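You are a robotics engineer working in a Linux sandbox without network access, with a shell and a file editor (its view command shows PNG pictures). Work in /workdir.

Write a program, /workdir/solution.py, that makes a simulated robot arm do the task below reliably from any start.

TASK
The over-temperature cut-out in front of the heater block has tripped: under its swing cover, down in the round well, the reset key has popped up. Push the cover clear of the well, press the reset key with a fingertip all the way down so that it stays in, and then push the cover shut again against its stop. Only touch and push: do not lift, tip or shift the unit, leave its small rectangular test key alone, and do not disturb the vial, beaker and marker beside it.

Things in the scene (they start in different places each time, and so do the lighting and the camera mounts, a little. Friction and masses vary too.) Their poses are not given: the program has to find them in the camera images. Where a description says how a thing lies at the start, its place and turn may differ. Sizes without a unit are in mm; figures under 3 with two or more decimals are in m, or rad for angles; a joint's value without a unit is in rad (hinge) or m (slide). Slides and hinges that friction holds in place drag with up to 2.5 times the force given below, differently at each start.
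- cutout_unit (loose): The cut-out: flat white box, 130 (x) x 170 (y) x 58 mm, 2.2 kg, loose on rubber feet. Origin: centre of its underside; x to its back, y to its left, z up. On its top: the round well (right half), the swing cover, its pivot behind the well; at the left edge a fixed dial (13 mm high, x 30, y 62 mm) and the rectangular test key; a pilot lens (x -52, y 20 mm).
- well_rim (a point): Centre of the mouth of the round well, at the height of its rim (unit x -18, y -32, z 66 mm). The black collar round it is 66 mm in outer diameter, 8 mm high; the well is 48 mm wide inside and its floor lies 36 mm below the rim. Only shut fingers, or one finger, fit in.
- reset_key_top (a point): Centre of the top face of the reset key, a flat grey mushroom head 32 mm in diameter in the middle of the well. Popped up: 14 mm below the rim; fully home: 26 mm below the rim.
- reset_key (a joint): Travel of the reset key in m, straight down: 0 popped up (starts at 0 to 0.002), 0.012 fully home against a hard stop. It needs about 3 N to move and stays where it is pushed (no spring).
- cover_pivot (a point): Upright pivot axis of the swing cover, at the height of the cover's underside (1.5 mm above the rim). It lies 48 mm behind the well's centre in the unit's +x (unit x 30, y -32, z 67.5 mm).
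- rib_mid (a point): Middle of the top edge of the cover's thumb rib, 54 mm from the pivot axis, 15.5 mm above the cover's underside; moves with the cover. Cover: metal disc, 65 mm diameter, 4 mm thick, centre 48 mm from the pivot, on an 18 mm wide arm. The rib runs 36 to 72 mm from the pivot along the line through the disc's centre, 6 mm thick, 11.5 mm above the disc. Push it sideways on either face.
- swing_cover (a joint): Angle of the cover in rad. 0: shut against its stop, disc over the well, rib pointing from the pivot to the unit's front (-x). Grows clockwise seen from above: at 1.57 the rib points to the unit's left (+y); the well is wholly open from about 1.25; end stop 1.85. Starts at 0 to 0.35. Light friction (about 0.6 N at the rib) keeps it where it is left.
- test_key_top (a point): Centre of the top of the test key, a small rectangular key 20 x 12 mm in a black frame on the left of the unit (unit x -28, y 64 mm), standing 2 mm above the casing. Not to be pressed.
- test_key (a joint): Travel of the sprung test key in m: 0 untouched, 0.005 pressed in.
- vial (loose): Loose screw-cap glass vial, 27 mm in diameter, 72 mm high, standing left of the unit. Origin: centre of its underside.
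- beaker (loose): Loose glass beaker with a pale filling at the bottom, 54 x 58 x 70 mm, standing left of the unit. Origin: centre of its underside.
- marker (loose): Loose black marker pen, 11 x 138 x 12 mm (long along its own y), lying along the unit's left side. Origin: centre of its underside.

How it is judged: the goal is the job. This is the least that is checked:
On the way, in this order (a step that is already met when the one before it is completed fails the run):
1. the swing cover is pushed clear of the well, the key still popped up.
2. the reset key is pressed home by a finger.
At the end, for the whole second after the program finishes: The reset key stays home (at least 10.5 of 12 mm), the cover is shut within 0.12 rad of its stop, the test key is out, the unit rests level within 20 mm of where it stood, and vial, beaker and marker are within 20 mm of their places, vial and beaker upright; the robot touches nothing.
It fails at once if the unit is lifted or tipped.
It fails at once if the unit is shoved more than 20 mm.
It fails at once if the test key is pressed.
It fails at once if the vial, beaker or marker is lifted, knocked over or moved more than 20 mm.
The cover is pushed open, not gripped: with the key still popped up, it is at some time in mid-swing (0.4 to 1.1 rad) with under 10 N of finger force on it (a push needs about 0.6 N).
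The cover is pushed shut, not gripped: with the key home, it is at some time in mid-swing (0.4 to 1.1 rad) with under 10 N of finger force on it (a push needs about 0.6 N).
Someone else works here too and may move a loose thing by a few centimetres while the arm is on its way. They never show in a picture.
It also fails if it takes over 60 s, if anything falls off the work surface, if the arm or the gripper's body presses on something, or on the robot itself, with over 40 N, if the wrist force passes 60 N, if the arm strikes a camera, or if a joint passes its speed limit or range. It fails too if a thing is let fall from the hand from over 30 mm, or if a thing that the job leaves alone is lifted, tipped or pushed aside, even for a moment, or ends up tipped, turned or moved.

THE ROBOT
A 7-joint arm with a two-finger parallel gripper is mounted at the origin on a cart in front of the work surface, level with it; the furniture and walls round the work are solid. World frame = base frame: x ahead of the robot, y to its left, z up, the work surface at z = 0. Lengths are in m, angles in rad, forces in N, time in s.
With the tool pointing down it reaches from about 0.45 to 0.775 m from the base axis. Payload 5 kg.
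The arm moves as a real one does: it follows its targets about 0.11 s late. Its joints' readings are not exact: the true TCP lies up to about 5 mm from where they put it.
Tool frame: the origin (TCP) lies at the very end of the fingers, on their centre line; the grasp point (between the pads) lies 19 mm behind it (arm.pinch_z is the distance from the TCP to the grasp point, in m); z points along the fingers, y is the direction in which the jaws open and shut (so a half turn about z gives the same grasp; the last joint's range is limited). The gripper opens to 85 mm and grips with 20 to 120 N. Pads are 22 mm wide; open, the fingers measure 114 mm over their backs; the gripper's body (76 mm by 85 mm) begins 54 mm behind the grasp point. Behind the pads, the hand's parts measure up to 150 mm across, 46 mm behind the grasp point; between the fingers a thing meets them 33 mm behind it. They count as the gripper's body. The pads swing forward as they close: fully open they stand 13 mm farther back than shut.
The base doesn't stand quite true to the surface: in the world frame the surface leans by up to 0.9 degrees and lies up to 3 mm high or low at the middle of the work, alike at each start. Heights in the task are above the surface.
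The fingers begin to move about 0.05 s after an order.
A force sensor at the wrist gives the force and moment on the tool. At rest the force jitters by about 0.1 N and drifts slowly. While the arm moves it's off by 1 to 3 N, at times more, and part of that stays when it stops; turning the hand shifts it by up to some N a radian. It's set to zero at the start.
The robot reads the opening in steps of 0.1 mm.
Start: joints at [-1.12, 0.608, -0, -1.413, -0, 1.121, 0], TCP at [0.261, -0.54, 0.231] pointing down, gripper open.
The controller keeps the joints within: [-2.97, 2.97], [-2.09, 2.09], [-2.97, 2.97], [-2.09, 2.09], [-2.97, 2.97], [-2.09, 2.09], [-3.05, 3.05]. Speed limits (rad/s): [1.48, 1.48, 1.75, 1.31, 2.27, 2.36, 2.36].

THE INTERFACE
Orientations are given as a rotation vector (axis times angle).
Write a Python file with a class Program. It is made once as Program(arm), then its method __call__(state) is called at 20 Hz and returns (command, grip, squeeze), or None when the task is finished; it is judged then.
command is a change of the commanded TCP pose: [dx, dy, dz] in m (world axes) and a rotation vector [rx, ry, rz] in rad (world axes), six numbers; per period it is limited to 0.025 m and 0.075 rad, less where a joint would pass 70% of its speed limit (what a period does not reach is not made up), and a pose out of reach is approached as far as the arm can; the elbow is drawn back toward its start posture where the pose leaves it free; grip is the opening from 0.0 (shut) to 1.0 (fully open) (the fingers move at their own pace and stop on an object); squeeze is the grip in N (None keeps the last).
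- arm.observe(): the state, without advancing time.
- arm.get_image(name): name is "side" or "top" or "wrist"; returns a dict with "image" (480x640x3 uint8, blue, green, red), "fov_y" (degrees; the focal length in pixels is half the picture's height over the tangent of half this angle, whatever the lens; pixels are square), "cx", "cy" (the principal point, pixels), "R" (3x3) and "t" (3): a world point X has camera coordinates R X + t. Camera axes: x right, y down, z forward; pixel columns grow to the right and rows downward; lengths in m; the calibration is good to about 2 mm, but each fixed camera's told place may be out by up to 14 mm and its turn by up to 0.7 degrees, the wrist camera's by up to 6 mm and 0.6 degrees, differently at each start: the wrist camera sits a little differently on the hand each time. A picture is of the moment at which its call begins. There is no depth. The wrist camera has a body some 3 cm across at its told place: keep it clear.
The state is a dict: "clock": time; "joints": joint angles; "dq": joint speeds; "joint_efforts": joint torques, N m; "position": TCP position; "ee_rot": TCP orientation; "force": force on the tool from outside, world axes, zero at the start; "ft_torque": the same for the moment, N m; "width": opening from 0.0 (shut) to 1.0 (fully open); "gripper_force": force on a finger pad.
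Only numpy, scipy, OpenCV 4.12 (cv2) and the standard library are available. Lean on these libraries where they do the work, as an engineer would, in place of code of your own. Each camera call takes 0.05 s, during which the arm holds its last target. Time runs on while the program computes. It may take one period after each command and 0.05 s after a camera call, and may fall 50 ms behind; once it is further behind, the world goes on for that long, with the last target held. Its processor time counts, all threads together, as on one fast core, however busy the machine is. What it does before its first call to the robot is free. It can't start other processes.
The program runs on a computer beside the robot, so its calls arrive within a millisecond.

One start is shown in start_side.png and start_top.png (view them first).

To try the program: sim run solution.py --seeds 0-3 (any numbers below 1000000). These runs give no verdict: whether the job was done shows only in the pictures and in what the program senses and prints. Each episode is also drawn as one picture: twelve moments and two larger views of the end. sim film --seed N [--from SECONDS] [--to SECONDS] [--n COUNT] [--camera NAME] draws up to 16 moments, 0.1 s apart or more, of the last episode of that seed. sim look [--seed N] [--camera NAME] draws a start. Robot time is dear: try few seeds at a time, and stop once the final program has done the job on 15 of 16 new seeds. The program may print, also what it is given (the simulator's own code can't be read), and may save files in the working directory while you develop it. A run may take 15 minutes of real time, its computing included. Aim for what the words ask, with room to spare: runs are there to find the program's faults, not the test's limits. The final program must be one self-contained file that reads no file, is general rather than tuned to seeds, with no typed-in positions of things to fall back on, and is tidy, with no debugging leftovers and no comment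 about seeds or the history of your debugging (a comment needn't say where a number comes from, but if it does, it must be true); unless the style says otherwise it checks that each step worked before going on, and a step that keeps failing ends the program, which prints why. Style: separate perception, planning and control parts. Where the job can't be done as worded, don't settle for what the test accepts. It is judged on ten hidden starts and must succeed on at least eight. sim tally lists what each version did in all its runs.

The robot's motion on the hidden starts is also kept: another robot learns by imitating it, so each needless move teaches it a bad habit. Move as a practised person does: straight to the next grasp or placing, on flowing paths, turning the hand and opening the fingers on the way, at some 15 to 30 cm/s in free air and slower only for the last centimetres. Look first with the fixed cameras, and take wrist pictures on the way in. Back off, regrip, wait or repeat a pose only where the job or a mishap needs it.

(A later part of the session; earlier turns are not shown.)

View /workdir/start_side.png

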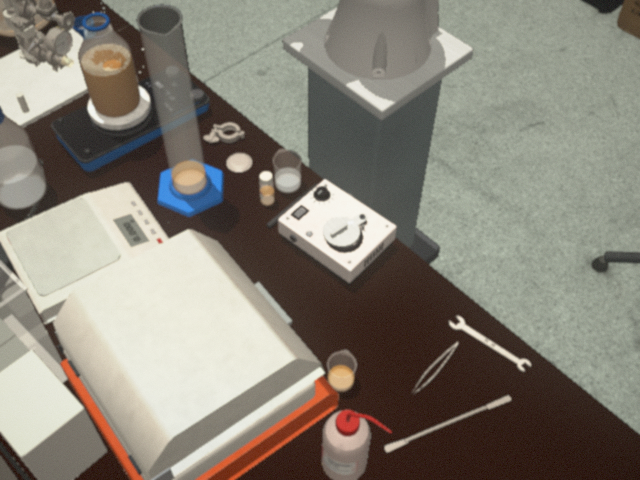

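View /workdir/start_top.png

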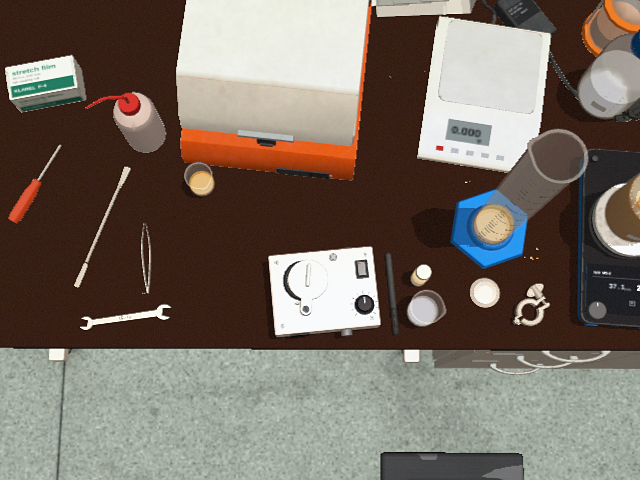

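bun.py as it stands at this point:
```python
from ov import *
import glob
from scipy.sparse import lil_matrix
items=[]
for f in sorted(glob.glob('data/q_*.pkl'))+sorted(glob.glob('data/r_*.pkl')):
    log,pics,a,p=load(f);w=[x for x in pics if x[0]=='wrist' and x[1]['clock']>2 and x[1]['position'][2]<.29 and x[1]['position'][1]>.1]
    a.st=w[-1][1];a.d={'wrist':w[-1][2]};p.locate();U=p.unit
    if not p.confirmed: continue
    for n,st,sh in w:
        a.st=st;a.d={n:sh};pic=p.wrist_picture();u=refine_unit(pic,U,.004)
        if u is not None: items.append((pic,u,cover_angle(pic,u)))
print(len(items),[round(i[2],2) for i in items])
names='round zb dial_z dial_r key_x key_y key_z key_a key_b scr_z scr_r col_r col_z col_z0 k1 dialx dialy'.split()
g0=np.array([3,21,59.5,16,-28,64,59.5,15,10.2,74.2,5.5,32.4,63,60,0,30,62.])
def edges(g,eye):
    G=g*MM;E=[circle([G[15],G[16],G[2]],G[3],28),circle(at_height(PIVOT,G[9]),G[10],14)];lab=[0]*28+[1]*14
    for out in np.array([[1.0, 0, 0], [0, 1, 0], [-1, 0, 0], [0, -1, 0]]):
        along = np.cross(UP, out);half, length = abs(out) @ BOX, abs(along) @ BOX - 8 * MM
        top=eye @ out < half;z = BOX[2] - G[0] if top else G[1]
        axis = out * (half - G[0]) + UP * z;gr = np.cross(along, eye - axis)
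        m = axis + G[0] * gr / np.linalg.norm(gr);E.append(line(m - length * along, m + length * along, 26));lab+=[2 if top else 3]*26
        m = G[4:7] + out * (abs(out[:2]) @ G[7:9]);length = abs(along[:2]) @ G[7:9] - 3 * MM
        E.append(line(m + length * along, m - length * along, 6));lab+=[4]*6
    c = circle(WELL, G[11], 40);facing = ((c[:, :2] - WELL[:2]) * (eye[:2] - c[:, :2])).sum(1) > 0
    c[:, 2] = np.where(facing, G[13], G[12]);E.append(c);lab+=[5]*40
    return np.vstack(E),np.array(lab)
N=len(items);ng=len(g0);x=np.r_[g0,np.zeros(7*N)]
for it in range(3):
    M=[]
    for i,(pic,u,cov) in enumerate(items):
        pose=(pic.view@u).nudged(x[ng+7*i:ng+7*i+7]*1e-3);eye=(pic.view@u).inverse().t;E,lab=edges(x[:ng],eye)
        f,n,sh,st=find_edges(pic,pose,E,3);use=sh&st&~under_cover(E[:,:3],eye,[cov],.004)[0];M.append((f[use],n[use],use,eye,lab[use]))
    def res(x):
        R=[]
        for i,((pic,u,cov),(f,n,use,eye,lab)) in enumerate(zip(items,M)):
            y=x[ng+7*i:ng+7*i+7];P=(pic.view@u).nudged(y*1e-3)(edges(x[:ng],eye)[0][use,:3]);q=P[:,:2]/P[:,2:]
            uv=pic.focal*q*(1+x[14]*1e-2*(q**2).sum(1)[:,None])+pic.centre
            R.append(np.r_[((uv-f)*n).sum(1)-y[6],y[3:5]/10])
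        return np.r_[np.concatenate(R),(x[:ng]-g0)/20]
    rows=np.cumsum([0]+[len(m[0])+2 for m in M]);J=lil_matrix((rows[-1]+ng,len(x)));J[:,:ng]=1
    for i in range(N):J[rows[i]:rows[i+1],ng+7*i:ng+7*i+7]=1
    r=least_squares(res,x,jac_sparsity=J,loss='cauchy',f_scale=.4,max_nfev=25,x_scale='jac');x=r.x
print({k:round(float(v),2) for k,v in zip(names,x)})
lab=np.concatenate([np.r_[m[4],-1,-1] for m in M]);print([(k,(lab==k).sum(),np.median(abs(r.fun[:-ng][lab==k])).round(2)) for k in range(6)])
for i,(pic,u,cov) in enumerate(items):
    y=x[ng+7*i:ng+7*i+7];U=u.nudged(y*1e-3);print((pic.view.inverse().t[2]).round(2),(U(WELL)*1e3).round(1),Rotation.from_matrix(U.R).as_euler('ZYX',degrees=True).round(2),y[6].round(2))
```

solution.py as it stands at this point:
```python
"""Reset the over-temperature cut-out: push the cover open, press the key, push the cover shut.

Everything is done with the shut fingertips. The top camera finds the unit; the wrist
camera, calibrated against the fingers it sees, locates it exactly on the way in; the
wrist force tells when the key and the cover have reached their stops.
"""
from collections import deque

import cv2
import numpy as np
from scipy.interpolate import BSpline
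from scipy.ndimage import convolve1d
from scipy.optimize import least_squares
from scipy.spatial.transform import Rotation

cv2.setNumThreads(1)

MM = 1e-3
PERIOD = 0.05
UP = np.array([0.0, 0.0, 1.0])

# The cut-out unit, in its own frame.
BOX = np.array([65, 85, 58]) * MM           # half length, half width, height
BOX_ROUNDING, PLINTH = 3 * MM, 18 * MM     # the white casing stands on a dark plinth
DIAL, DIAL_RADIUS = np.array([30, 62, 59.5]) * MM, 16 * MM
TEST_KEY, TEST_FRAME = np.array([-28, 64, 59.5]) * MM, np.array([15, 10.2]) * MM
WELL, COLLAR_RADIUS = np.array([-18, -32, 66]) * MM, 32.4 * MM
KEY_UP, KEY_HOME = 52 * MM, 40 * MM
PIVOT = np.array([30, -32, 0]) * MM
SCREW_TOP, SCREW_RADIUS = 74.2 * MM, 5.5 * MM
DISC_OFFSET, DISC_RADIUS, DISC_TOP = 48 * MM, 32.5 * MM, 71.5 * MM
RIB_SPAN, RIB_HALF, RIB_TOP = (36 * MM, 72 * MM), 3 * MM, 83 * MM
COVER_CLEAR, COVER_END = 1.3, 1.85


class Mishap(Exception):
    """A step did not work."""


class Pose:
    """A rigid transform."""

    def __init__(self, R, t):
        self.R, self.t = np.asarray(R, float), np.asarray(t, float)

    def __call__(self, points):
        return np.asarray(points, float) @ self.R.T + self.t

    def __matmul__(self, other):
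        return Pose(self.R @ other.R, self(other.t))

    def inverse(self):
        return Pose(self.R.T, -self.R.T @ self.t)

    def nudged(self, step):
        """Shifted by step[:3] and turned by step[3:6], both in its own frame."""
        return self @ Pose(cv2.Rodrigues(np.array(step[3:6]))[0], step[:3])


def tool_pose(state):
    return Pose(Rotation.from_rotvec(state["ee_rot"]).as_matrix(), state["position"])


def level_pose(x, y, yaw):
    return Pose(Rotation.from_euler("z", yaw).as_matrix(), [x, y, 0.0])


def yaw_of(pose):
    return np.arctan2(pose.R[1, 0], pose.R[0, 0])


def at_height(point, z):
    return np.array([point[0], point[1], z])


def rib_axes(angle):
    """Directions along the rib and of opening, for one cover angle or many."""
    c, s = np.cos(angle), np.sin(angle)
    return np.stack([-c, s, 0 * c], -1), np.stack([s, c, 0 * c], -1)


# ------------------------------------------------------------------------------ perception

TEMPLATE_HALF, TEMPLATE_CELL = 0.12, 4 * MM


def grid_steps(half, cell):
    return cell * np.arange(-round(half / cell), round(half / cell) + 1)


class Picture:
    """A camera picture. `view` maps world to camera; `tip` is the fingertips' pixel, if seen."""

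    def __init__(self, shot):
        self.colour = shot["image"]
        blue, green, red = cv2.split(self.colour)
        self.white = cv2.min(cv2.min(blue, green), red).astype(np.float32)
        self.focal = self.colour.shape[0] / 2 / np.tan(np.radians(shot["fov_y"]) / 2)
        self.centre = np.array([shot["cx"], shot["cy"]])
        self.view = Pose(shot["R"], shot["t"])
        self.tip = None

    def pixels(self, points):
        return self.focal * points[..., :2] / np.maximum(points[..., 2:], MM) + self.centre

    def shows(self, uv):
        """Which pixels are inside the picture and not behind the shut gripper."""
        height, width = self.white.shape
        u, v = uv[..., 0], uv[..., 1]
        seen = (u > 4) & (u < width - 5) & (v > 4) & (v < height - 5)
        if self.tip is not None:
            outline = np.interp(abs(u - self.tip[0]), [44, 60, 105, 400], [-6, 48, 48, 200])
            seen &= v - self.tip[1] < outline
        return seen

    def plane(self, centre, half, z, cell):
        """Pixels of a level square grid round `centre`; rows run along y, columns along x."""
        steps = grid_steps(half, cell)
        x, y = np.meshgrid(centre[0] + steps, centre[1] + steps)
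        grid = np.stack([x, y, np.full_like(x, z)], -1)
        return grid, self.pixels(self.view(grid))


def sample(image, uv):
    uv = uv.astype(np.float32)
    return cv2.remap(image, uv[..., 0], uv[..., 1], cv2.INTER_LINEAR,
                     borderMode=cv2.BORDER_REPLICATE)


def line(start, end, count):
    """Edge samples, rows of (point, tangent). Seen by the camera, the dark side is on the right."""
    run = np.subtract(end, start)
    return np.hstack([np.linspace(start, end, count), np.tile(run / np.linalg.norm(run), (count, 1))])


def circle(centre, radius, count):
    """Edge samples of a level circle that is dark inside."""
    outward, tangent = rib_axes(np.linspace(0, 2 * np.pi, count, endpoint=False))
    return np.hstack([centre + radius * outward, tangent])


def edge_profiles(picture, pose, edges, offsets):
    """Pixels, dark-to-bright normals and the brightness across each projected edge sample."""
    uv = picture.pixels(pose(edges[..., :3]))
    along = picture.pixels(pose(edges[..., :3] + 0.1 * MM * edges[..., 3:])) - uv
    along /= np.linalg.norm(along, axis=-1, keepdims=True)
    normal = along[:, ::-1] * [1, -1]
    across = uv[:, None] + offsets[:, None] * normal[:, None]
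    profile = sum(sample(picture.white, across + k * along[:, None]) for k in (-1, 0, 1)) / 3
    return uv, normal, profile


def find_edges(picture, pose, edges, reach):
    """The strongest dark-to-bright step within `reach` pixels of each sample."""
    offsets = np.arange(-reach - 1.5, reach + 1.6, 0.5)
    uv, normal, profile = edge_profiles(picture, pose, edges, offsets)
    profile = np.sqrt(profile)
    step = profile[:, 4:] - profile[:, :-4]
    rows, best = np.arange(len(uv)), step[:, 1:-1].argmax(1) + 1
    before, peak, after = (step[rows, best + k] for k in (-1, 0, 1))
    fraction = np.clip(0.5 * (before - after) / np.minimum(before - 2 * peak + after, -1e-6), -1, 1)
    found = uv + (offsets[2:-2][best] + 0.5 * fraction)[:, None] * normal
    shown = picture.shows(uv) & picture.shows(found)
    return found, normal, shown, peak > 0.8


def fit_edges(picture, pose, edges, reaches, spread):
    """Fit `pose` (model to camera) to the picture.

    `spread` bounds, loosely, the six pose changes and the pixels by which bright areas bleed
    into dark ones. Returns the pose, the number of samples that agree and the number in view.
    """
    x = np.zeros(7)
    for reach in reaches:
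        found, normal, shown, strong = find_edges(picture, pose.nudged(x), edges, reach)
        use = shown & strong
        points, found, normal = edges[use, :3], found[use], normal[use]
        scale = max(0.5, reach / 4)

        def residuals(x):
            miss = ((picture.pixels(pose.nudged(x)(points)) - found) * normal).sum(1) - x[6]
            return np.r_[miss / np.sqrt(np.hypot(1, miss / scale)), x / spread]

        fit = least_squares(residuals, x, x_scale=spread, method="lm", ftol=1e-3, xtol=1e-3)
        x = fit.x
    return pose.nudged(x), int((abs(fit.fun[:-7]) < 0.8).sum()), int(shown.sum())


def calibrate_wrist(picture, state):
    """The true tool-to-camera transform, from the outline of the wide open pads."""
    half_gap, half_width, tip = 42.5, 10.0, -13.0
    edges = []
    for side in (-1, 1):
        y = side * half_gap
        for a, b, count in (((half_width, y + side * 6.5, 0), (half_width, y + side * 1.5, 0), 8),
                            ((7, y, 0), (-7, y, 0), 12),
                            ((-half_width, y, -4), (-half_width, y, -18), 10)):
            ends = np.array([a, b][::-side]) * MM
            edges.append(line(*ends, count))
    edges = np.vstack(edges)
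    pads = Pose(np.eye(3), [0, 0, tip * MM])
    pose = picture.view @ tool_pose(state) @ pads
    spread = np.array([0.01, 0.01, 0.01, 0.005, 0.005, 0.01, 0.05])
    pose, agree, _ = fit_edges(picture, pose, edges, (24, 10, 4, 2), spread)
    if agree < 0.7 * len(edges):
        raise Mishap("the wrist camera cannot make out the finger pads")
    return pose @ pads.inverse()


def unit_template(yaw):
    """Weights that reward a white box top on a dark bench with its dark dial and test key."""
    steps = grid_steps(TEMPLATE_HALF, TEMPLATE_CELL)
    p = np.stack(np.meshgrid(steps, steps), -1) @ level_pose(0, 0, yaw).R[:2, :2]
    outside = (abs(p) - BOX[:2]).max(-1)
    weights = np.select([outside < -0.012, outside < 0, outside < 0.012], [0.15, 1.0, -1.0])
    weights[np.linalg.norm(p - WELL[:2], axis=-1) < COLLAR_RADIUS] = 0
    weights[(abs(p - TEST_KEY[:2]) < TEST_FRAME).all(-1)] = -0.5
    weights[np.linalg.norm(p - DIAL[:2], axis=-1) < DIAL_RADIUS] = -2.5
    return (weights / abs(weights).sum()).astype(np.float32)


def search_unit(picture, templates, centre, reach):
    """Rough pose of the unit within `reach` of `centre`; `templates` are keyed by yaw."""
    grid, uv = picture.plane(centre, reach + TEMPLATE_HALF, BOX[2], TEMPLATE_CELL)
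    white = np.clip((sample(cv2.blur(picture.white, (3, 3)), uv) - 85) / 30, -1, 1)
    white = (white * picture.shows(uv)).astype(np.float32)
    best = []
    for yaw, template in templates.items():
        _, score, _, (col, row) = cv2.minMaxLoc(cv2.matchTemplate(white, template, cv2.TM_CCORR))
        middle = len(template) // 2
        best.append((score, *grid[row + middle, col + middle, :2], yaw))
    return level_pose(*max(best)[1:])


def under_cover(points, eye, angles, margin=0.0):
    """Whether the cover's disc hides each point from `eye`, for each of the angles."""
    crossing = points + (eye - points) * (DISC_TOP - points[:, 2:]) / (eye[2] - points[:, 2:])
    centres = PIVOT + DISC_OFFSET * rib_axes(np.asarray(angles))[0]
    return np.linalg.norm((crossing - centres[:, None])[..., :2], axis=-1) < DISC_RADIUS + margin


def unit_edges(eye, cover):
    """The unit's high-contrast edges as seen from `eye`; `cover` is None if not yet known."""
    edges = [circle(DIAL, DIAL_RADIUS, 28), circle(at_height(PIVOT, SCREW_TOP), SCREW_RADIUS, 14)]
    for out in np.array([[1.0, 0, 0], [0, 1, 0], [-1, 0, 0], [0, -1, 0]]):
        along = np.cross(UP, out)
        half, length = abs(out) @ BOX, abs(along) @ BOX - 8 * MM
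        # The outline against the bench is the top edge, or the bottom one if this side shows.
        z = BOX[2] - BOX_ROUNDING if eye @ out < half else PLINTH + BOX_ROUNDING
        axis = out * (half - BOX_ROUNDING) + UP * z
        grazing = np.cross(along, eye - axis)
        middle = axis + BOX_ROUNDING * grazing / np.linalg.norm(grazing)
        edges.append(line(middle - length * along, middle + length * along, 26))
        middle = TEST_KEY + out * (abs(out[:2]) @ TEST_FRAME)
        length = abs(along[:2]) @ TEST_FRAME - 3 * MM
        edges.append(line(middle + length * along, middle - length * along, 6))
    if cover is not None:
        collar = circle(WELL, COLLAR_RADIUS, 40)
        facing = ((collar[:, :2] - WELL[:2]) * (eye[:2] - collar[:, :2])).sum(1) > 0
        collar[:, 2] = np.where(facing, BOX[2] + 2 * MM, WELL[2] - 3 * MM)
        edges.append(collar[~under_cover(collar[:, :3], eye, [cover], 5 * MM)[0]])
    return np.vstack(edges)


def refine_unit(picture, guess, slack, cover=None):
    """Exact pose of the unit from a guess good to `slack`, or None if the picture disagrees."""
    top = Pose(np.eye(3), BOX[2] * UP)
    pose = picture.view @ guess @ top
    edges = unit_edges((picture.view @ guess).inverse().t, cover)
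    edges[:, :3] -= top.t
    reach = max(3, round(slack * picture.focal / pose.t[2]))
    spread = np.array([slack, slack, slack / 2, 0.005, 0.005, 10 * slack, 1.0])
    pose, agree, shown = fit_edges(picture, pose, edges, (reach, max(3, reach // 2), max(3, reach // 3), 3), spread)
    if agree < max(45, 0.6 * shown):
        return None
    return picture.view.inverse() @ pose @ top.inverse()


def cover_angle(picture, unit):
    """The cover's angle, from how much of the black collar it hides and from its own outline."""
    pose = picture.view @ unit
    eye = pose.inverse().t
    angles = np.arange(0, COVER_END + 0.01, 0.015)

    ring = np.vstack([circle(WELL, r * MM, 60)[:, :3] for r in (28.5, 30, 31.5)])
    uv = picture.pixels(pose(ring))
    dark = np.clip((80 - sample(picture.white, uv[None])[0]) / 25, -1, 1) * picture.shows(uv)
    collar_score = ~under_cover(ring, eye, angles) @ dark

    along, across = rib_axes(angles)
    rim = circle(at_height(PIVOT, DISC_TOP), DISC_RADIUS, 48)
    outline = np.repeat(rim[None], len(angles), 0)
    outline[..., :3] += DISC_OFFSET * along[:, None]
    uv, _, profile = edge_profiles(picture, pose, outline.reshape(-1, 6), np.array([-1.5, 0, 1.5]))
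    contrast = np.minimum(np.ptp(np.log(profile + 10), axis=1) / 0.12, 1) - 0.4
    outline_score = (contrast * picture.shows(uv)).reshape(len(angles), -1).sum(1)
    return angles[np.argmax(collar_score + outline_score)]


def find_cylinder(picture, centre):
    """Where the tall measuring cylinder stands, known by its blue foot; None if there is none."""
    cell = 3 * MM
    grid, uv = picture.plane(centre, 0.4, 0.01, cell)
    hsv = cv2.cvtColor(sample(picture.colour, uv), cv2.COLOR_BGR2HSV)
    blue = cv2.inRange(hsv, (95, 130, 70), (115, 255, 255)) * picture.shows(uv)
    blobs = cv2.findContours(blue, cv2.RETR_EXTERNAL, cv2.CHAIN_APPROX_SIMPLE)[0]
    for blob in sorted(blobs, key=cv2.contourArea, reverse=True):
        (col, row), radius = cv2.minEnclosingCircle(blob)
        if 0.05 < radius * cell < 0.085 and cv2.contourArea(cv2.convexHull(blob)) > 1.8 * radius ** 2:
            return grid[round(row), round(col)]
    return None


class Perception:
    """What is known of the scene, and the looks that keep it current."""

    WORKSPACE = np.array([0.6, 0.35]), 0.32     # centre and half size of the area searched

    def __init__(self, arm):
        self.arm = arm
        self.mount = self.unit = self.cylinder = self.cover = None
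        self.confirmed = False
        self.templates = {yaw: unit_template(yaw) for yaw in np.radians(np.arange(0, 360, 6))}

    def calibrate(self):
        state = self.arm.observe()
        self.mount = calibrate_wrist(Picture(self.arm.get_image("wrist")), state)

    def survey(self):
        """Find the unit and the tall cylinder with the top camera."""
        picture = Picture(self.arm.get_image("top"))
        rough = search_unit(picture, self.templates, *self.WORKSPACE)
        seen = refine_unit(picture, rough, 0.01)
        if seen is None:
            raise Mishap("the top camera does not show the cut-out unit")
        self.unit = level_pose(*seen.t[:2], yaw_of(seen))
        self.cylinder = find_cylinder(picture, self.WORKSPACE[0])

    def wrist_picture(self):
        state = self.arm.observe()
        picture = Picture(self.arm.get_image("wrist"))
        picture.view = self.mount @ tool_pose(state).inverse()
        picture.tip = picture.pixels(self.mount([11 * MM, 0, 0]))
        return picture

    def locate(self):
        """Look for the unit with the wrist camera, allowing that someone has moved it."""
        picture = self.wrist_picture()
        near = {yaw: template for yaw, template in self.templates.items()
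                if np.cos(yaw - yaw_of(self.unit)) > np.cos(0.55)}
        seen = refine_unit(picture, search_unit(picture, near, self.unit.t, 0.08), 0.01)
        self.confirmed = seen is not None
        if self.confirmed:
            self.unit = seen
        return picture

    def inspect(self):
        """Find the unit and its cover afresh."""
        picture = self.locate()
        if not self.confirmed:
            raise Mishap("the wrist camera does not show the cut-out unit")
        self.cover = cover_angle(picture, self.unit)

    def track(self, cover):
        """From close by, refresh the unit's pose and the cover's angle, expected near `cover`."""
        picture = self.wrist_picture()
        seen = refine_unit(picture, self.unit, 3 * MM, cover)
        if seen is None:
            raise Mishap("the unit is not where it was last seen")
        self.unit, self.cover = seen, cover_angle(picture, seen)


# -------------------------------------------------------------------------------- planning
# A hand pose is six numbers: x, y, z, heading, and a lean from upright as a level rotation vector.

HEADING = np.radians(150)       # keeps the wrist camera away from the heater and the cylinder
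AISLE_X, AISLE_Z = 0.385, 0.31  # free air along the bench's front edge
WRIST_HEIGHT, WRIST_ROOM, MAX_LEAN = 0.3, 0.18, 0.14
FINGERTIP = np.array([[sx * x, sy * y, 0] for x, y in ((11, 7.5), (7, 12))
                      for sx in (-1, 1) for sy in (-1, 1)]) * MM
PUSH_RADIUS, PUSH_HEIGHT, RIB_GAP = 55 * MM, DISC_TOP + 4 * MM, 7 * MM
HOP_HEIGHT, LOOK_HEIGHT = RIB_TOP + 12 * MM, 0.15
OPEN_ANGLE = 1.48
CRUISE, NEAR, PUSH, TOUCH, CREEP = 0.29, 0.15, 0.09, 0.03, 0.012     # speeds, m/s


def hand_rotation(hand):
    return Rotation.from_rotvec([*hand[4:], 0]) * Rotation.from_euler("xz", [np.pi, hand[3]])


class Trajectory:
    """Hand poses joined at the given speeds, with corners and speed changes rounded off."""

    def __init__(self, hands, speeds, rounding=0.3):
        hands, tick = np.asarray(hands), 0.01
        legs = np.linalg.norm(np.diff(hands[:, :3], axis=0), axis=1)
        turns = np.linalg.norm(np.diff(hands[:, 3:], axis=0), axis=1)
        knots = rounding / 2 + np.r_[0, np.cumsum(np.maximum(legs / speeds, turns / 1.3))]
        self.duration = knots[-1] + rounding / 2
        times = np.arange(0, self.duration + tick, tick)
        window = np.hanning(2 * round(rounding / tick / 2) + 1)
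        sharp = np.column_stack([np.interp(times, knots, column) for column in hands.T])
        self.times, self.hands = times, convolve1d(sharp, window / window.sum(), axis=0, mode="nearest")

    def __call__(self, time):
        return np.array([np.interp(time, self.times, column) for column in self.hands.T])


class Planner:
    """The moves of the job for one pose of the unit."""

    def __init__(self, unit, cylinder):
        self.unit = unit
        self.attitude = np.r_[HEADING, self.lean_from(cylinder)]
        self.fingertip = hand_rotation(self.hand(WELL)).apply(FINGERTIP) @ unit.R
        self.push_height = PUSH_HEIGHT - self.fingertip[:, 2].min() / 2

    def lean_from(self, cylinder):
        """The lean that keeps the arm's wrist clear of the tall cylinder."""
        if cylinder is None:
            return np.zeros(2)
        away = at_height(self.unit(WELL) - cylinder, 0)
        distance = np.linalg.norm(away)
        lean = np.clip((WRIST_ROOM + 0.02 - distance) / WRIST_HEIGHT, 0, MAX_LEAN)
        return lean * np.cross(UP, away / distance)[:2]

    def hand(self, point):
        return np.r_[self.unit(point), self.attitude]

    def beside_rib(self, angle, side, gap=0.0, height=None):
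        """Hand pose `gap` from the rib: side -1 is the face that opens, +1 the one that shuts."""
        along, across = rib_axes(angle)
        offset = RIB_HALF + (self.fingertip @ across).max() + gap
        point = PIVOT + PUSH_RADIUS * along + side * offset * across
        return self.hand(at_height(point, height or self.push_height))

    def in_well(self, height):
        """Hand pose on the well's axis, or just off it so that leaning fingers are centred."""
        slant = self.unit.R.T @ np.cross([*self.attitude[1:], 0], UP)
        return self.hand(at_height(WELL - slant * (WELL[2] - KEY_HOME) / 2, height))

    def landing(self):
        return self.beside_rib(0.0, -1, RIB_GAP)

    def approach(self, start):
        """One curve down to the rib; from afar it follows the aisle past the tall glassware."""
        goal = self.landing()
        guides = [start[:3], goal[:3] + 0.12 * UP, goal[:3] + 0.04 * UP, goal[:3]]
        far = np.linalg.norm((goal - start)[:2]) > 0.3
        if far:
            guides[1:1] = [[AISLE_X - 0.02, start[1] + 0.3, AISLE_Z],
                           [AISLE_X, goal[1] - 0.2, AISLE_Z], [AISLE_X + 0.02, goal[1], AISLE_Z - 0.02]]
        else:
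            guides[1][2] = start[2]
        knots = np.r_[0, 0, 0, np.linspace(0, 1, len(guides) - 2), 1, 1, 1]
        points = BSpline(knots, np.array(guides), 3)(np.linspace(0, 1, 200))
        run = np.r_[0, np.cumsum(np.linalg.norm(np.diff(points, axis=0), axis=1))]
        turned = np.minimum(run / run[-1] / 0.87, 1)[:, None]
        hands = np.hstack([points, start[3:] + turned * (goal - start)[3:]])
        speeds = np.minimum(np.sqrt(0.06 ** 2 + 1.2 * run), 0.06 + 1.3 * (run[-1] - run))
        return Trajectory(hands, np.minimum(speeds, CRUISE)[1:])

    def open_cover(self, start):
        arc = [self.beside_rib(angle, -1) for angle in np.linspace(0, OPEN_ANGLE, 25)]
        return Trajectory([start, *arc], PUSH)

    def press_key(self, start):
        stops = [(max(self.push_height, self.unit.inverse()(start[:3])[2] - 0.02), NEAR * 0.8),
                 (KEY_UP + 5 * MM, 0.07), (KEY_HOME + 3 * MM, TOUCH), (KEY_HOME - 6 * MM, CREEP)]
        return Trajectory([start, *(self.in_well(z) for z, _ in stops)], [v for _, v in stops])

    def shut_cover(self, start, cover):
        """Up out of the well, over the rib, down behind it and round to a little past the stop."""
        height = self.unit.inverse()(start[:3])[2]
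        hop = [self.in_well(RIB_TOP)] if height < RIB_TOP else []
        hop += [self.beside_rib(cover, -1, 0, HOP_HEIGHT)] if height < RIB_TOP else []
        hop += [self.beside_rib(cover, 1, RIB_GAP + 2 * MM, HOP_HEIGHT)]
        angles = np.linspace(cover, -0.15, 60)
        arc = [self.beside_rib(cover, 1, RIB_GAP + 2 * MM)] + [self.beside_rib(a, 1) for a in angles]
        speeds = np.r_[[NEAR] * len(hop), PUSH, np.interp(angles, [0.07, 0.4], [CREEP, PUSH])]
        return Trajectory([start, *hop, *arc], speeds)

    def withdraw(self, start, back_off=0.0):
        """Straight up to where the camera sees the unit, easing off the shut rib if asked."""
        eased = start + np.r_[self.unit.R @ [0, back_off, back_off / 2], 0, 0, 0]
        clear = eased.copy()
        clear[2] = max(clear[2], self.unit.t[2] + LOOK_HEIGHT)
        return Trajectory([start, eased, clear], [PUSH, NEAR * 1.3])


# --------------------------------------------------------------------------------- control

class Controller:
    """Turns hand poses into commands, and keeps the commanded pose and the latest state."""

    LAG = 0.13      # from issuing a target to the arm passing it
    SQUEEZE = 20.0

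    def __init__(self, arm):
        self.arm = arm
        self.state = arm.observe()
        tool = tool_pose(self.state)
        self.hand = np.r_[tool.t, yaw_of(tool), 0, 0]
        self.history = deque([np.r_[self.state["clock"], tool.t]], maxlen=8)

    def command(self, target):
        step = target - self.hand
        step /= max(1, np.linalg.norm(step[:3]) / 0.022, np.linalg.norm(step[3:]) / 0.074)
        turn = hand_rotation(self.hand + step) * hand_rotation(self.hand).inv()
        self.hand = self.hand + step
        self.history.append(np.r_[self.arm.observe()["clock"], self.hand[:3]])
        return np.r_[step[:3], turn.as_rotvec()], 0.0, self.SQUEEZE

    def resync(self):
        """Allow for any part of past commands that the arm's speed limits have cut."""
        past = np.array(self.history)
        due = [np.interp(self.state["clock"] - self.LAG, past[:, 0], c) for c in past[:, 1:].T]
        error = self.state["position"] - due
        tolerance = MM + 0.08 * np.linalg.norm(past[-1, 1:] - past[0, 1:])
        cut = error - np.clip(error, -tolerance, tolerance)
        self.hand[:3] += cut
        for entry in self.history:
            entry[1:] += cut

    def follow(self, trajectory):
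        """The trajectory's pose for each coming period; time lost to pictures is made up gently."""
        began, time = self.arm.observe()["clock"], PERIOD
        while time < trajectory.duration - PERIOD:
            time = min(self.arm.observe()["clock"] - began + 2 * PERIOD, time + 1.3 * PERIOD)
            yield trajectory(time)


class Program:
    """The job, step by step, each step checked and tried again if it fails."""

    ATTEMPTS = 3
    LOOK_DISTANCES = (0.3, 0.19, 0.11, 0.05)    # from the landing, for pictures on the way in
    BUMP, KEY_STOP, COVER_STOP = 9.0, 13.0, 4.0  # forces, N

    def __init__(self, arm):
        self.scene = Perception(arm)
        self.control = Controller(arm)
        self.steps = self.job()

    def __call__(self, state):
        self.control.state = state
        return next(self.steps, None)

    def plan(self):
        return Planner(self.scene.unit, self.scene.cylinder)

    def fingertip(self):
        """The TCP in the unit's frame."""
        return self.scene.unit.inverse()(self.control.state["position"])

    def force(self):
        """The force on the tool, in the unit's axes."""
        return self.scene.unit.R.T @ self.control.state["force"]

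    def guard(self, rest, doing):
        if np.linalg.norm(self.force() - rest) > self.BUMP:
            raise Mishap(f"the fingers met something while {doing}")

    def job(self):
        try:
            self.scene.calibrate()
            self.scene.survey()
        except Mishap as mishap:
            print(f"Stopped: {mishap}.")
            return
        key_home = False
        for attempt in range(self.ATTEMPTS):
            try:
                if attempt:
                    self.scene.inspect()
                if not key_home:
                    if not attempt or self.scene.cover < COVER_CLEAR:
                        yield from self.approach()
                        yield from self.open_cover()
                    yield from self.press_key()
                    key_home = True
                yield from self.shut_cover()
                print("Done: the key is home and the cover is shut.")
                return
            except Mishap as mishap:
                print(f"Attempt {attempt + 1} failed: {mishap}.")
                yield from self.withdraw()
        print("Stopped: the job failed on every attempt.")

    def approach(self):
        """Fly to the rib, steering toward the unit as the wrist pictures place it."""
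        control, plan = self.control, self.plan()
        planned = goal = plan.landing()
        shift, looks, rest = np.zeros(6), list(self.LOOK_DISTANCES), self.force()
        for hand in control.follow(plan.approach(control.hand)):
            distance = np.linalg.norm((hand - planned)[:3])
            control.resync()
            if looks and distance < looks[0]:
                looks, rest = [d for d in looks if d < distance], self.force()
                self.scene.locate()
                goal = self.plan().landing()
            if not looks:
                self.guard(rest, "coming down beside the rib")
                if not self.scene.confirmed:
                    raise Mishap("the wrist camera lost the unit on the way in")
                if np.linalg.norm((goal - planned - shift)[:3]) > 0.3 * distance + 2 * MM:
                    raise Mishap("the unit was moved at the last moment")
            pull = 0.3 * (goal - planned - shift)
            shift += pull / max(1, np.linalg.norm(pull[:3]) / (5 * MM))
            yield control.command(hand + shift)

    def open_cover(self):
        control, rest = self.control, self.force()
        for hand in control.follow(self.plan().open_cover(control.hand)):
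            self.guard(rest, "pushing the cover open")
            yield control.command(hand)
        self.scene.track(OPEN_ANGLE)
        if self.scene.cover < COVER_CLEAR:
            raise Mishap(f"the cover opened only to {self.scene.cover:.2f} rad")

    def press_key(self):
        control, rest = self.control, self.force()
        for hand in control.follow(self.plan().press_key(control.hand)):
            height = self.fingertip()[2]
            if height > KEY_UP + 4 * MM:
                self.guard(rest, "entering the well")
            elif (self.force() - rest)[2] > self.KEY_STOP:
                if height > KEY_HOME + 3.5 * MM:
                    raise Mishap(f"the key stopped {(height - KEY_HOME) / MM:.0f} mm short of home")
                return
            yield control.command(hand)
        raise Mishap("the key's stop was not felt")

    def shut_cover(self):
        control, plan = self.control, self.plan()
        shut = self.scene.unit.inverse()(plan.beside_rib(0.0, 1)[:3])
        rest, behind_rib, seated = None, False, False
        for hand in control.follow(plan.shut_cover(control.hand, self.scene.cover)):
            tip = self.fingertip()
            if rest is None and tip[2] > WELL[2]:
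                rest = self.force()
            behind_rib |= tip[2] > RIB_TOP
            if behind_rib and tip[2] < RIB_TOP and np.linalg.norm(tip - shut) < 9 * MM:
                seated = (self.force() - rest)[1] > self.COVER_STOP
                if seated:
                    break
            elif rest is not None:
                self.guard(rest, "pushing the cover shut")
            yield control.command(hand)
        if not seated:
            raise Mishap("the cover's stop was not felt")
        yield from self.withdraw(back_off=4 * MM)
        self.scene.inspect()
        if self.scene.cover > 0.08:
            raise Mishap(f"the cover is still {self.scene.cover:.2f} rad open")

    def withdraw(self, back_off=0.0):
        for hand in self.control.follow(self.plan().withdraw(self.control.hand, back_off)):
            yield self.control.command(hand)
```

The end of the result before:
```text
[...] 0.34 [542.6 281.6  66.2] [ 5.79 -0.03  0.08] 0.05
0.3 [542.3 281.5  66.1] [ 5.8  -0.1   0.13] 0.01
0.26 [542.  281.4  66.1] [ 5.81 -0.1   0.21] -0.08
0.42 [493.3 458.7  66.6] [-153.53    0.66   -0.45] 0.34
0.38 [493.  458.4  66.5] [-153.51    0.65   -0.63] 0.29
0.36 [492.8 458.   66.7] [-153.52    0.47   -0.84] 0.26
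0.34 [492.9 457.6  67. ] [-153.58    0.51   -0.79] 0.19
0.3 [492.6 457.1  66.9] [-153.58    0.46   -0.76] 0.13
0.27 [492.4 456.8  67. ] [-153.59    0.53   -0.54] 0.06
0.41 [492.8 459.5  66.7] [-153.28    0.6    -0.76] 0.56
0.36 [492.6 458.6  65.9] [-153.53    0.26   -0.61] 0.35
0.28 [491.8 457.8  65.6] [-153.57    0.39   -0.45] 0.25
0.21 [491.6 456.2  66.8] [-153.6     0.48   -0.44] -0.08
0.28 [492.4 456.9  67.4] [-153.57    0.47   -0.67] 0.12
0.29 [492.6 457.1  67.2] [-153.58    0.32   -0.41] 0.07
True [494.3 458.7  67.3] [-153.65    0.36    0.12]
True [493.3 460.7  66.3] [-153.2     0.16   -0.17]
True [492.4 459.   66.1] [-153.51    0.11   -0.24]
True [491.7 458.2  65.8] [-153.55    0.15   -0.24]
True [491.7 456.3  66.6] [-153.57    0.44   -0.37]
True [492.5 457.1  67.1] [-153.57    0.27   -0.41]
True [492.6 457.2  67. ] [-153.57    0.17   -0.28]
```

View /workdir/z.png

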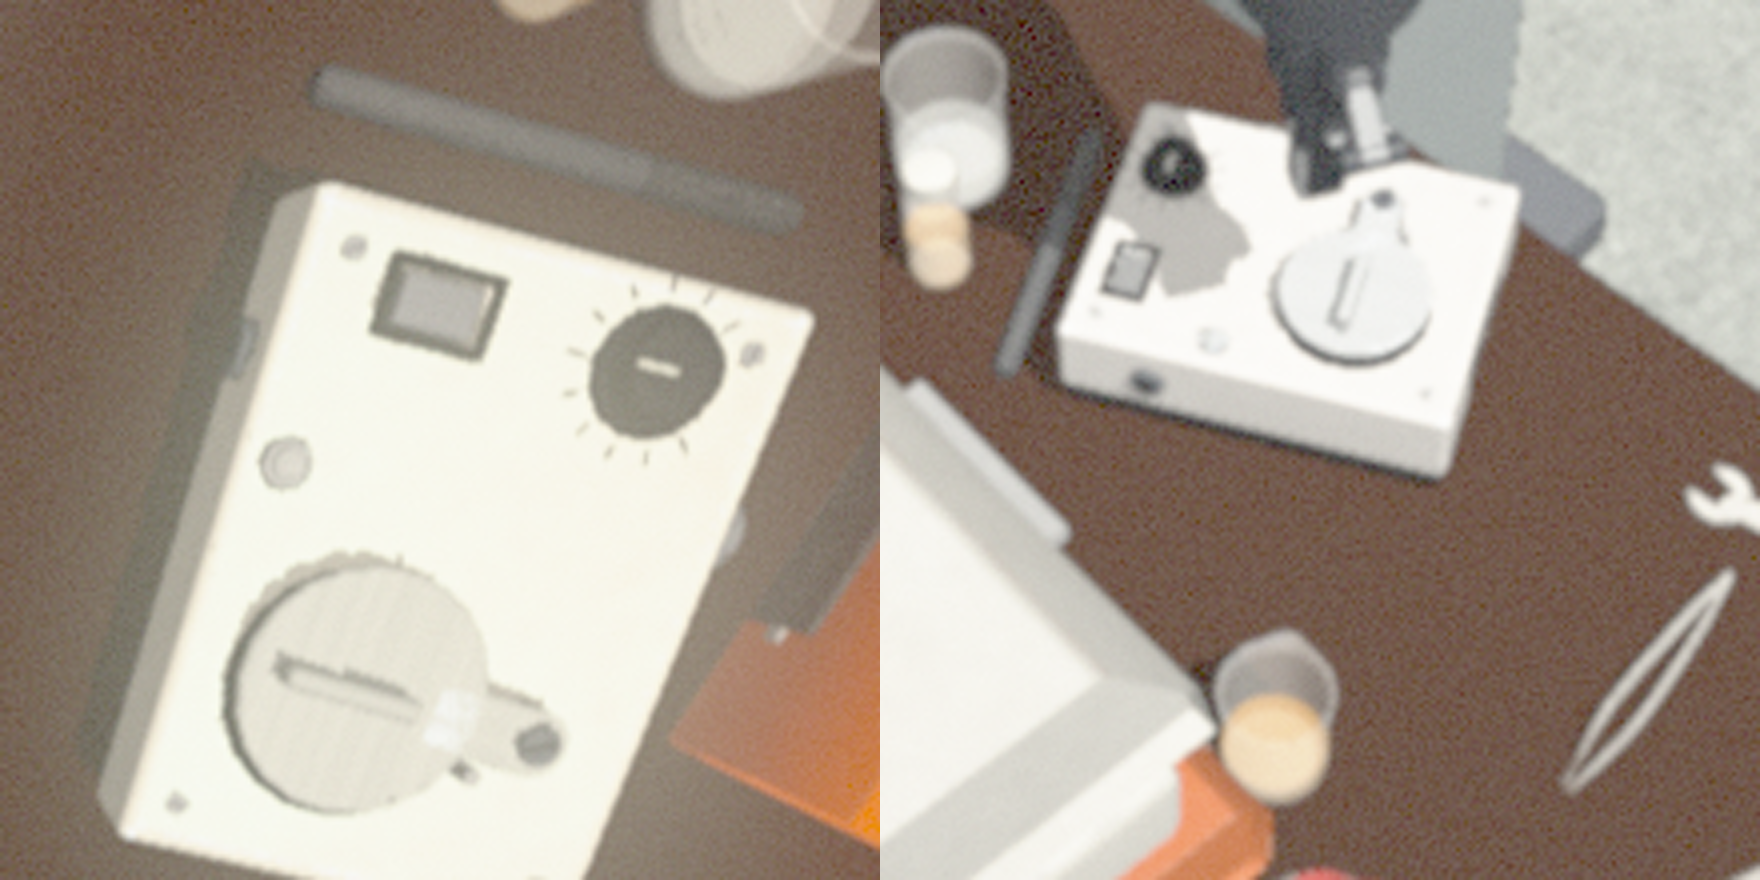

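```bash
cd /workdir; python3 - <<'E'
s=open('solution.py').read()
def R(a,b):
    global s
    assert s.count(a)==1,a
    s=s.replace(a,b)
R("18 * MM     #","17.3 * MM   #")
R("[30, 62, 59.5]","[30, 62, 59]");R("[15, 10.2]","[15, 10.1]");R("32.4 * MM","32.3 * MM");R("74.2 * MM","74 * MM")
R('''    if cover is not None:
        collar = circle(WELL, COLLAR_RADIUS, 40)
        facing = ((collar[:, :2] - WELL[:2]) * (eye[:2] - collar[:, :2])).sum(1) > 0
        collar[:, 2] = np.where(facing, BOX[2] + 2 * MM, WELL[2] - 3 * MM)
        edges.append(collar[~under_cover(collar[:, :3], eye, [cover], 5 * MM)[0]])
    return np.vstack(edges)
''','''    if cover is None:
        return np.vstack(edges)
    collar = circle(WELL, COLLAR_RADIUS, 40)
    facing = ((collar[:, :2] - WELL[:2]) * (eye[:2] - collar[:, :2])).sum(1) > 0
    collar[:, 2] = np.where(facing, BOX[2] + 2 * MM, WELL[2] - 3 * MM)
    edges = np.vstack([*edges, collar])
    return edges[~under_cover(edges[:, :3], eye, [cover], 3 * MM)[0]]
''')
R('''        self.cylinder = find_cylinder''','''        self.cover = cover_angle(picture, seen)
        self.cylinder = find_cylinder''')
R('''        seen = refine_unit(picture, search_unit(picture, near, self.unit.t, 0.08), 0.01)
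''','''        rough = search_unit(picture, near, self.unit.t, 0.08)
        seen = refine_unit(picture, rough, 0.01, self.cover)
''')
R('''        picture = self.locate()
''','''        self.cover = None
        picture = self.locate()
''')
R("DISC_TOP + 4 * MM","DISC_TOP + 4.5 * MM")
R("RIB_TOP + 12 * MM, 0.15","RIB_TOP + 12 * MM, 0.135")
R('''        stops = [(max(self.push_height, self.unit.inverse()(start[:3])[2] - 0.02), NEAR * 0.8),
                 (KEY_UP + 5 * MM, 0.07), (KEY_HOME + 3 * MM, TOUCH), (KEY_HOME - 6 * MM, CREEP)]
''','''        """Over to the well and down it, to a little past the key's stop."""
        stops = [(max(self.push_height + 4 * MM, self.height(start) - 0.03), NEAR),
                 (KEY_UP + 5 * MM, PUSH), (KEY_HOME + 2.5 * MM, TOUCH), (KEY_HOME - 5 * MM, CREEP)]
''')
R('''        height = self.unit.inverse()(start[:3])[2]
        hop = [self.in_well(RIB_TOP)] if height < RIB_TOP else []
        hop += [self.beside_rib(cover, -1, 0, HOP_HEIGHT)] if height < RIB_TOP else []
''','''        hop = [self.in_well(HOP_HEIGHT - 5 * MM)] if self.height(start) < RIB_TOP else []
''')
R("[0.07, 0.4]","[0.04, 0.3]")
R("0.03, 0.012 ","0.03, 0.01  ")
R('''    def beside_rib(''','''    def height(self, hand):
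        return self.unit.inverse()(hand[:3])[2]

    def beside_rib(''')
R('''    def resync(self):''','''    def ease(self):
        """A command back to just short of where the arm is, so that it stops pressing at once."""
        here = self.state["position"]
        return self.command(np.r_[here + 0.5 * (here - self.hand[:3]), self.hand[3:]])

    def resync(self):''')
R("9.0, 13.0, 4.0 ","9.0, 12.0, 3.0 ")
R('''        for hand in control.follow(self.plan().open_cover(control.hand)):
            self.guard(rest, "pushing the cover open")
''','''        lift = 0.0
        for hand in control.follow(self.plan().open_cover(control.hand)):
            self.guard(rest, "pushing the cover open")
            if (self.force() - rest)[2] > self.DRAG:    # the fingertips rub on the disc
                lift = min(lift + MM, 3 * MM)
            hand[2] += lift
''')
R("    BUMP, KEY_STOP, COVER_STOP = 9.0, 12.0, 3.0  # forces, N","    BUMP, DRAG, KEY_STOP, COVER_STOP = 10.0, 4.5, 12.0, 3.0     # forces, N")
R('''mm short of home")
                return''','''mm short of home")
                yield control.ease()
                return''')
a=s.index("        rest, behind_rib, seated");b=s.index("        yield from self.withdraw(back_off")
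s=s[:a]+'''        recent = deque(maxlen=5)
        for hand in control.follow(plan.shut_cover(control.hand, self.scene.cover)):
            tip = self.fingertip()
            if recent and np.linalg.norm(tip - shut) < 5 * MM:
                if (self.force() - np.median(recent, axis=0))[1] > self.COVER_STOP:
                    break
            elif tip[2] > WELL[2]:
                recent.append(self.force())
                self.guard(np.median(recent, axis=0), "pushing the cover shut")
            yield control.command(hand)
        else:
            raise Mishap("the cover's stop was not felt")
        yield control.ease()
'''+s[b:]
R("np.linspace(cover, -0.15, 60)","np.linspace(cover, -0.11, 60)")
R("np.linalg.norm(tip - shut) < 5 * MM","np.linalg.norm((tip - shut)[:2]) < 6 * MM and tip[2] < RIB_TOP")
open('solution.py','w').write(s)
E
cat > sm.py <<'E'
import pickle,sys,glob,os,numpy as np
from solution import *
np.set_printoptions(suppress=True,linewidth=220,precision=1)
fs=sorted(glob.glob('data/r_*.pkl'),key=os.path.getmtime)[-int(sys.argv[1]):];ims=[]
for f in fs:
    log,pics=pickle.load(open(f,'rb'));print(f,'yaw %.0f lean %.2f cover0 %.2f T %.1f'%(np.degrees(yaw_of(Pose(log[0]['R'],log[0]['t']))),np.linalg.norm(log[-1]['hand'][4:]),log[0]['cover'],log[-1]['st']['clock']))
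    print('  looks',*[(str((l['R']@WELL+l['t'])*1e3)+('' if l['ok'] else 'X')) for l in log if l['pic']],'cover',[round(float(l['cover']),2) for l in log if l['pic'] and l['cover'] is not None][-2:])
    tip=lambda l:l['R'].T@(l['st']['position']-l['t'])*1e3
    P=[l for l in log if l['step']=='press_key'];O=[l for l in log if l['step']=='open_cover'];C=[l for l in log if l['step']=='shut_cover']
    if not(P and C):continue
    c=[l for l in P if l['st']['gripper_force']>.5];g=lambda L:max([l['st']['gripper_force'] for l in L]+[0])
    print('  key first',tip(c[0]) if c else None,'home',tip(P[-1]),'F',P[-4]['R'].T@(P[-4]['st']['force']-P[0]['st']['force']),'pad open %.1f shut %.1f'%(g(O),g(C[6:-1])),'stop',tip(C[-1]),'stopF %.1f'%g(log[-18:]),'openz %.1f'%tip(O[-1])[2])
    w=[d['image'] for n,s,d in pics if n=='wrist'];ims.append(np.hstack([w[-3][:400],w[-2][:400],w[-1][:400]]))
for k in range(0,len(ims),4):cv2.imwrite('z%d.png'%(k//4),np.vstack(ims[k:k+4]))
E
cat solution.py dbg_tail.py > dbg.py; sim run dbg.py --seeds 0-3 | grep -v drawn; python3 sm.py 4
```

View /workdir/z0.png

```text
seed 0: ran (12.6 s)
  peaks (forces smoothed over 0.04 s; joint_speed as a share of its limit): {'wrist_N': 26.31, 'joint_speed': 0.54}
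  printed:
    Done: the key is home and the cover is shut.
    file r_5513_2522
seed 1: ran (12.65 s, 0.05 s of it while the program computed)
  peaks (forces smoothed over 0.04 s; joint_speed as a share of its limit): {'wrist_N': 23.95, 'joint_speed': 0.58}
  printed:
    Done: the key is home and the cover is shut.
    file r_5457_3281
seed 2: ran (13.15 s)
  peaks (forces smoothed over 0.04 s; joint_speed as a share of its limit): {'wrist_N': 26.45, 'joint_speed': 0.58}
  printed:
    Done: the key is home and the cover is shut.
    file r_5018_4186
seed 3: ran (12.85 s)
  peaks (forces smoothed over 0.04 s; joint_speed as a share of its limit): {'wrist_N': 20.6, 'joint_speed': 0.56}
  printed:
    Done: the key is home and the cover is shut.
    file r_5131_3310
4 run
data/r_5457_3281.pkl yaw 6 lean 0.00 cover0 0.03 T 11.2
  looks [531.  294.5  66. ]X [531.  294.5  66. ]X [542.9 281.1  66.9] [542.5 281.6  66.5] [542.  281.6  66. ] [541.4 281.8  65.8] [542.2 281.   66.5] cover [1.44, 0.01]
  key first [-18.  -32.   51.4] home [-18.1 -32.   41.1] F [-1.9 -0.8  5.2] pad open 0.7 shut 1.1 stop [-25.5 -17.3  76.1] stopF 2.5 openz 76.0
data/r_5513_2522.pkl yaw 22 lean 0.11 cover0 0.30 T 11.2
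  looks [546.5 215.8  66. ]X [546.5 215.8  66. ]X [542.4 220.   65.6] [542.2 220.8  65.3] [541.9 221.1  65.1] [540.8 221.5  65.6] [541.9 220.4  66.2] cover [1.45, 0.03]
  key first [ 7.4 19.6 76.3] home [-18.1 -33.4  41.4] F [-0.8  1.9  3.8] pad open 0.7 shut 2.7 stop [-25.7 -19.1  76.8] stopF 3.7 openz 76.8
data/r_5131_3310.pkl yaw -149 lean 0.00 cover0 0.06 T 11.4
  looks [512.  367.7  66. ]X [512.1 382.4  66.4] [510.7 383.7  66.6] [510.4 384.1  66.6] [510.1 384.1  66.1] [510.5 383.2  66.2] [511.  383.2  66.3] cover [1.44, 0.0]
  key first [ 6.1 19.  76.1] home [-18.2 -32.4  41.5] F [2.1 1.  2.5] pad open 0.8 shut 1.0 stop [-25.2 -16.7  75.9] stopF 3.4 openz 76.1
data/r_5018_4186.pkl yaw -154 lean 0.00 cover0 0.30 T 11.7
  looks [504.  455.3  66. ]X [494.3 458.7  67.2] [493.2 460.   66.1] [492.7 458.7  65.5] [491.9 457.9  65.6] [491.7 456.4  66.9] [492.5 457.1  67.1] cover [1.43, 0.0]
  key first [ 5.6 18.9 75.1] home [-18.  -32.1  41.2] F [4.2 1.4 7. ] pad open 0.7 shut 0.8 stop [-25.2 -16.6  76. ] stopF 3.0 openz 76.1
```

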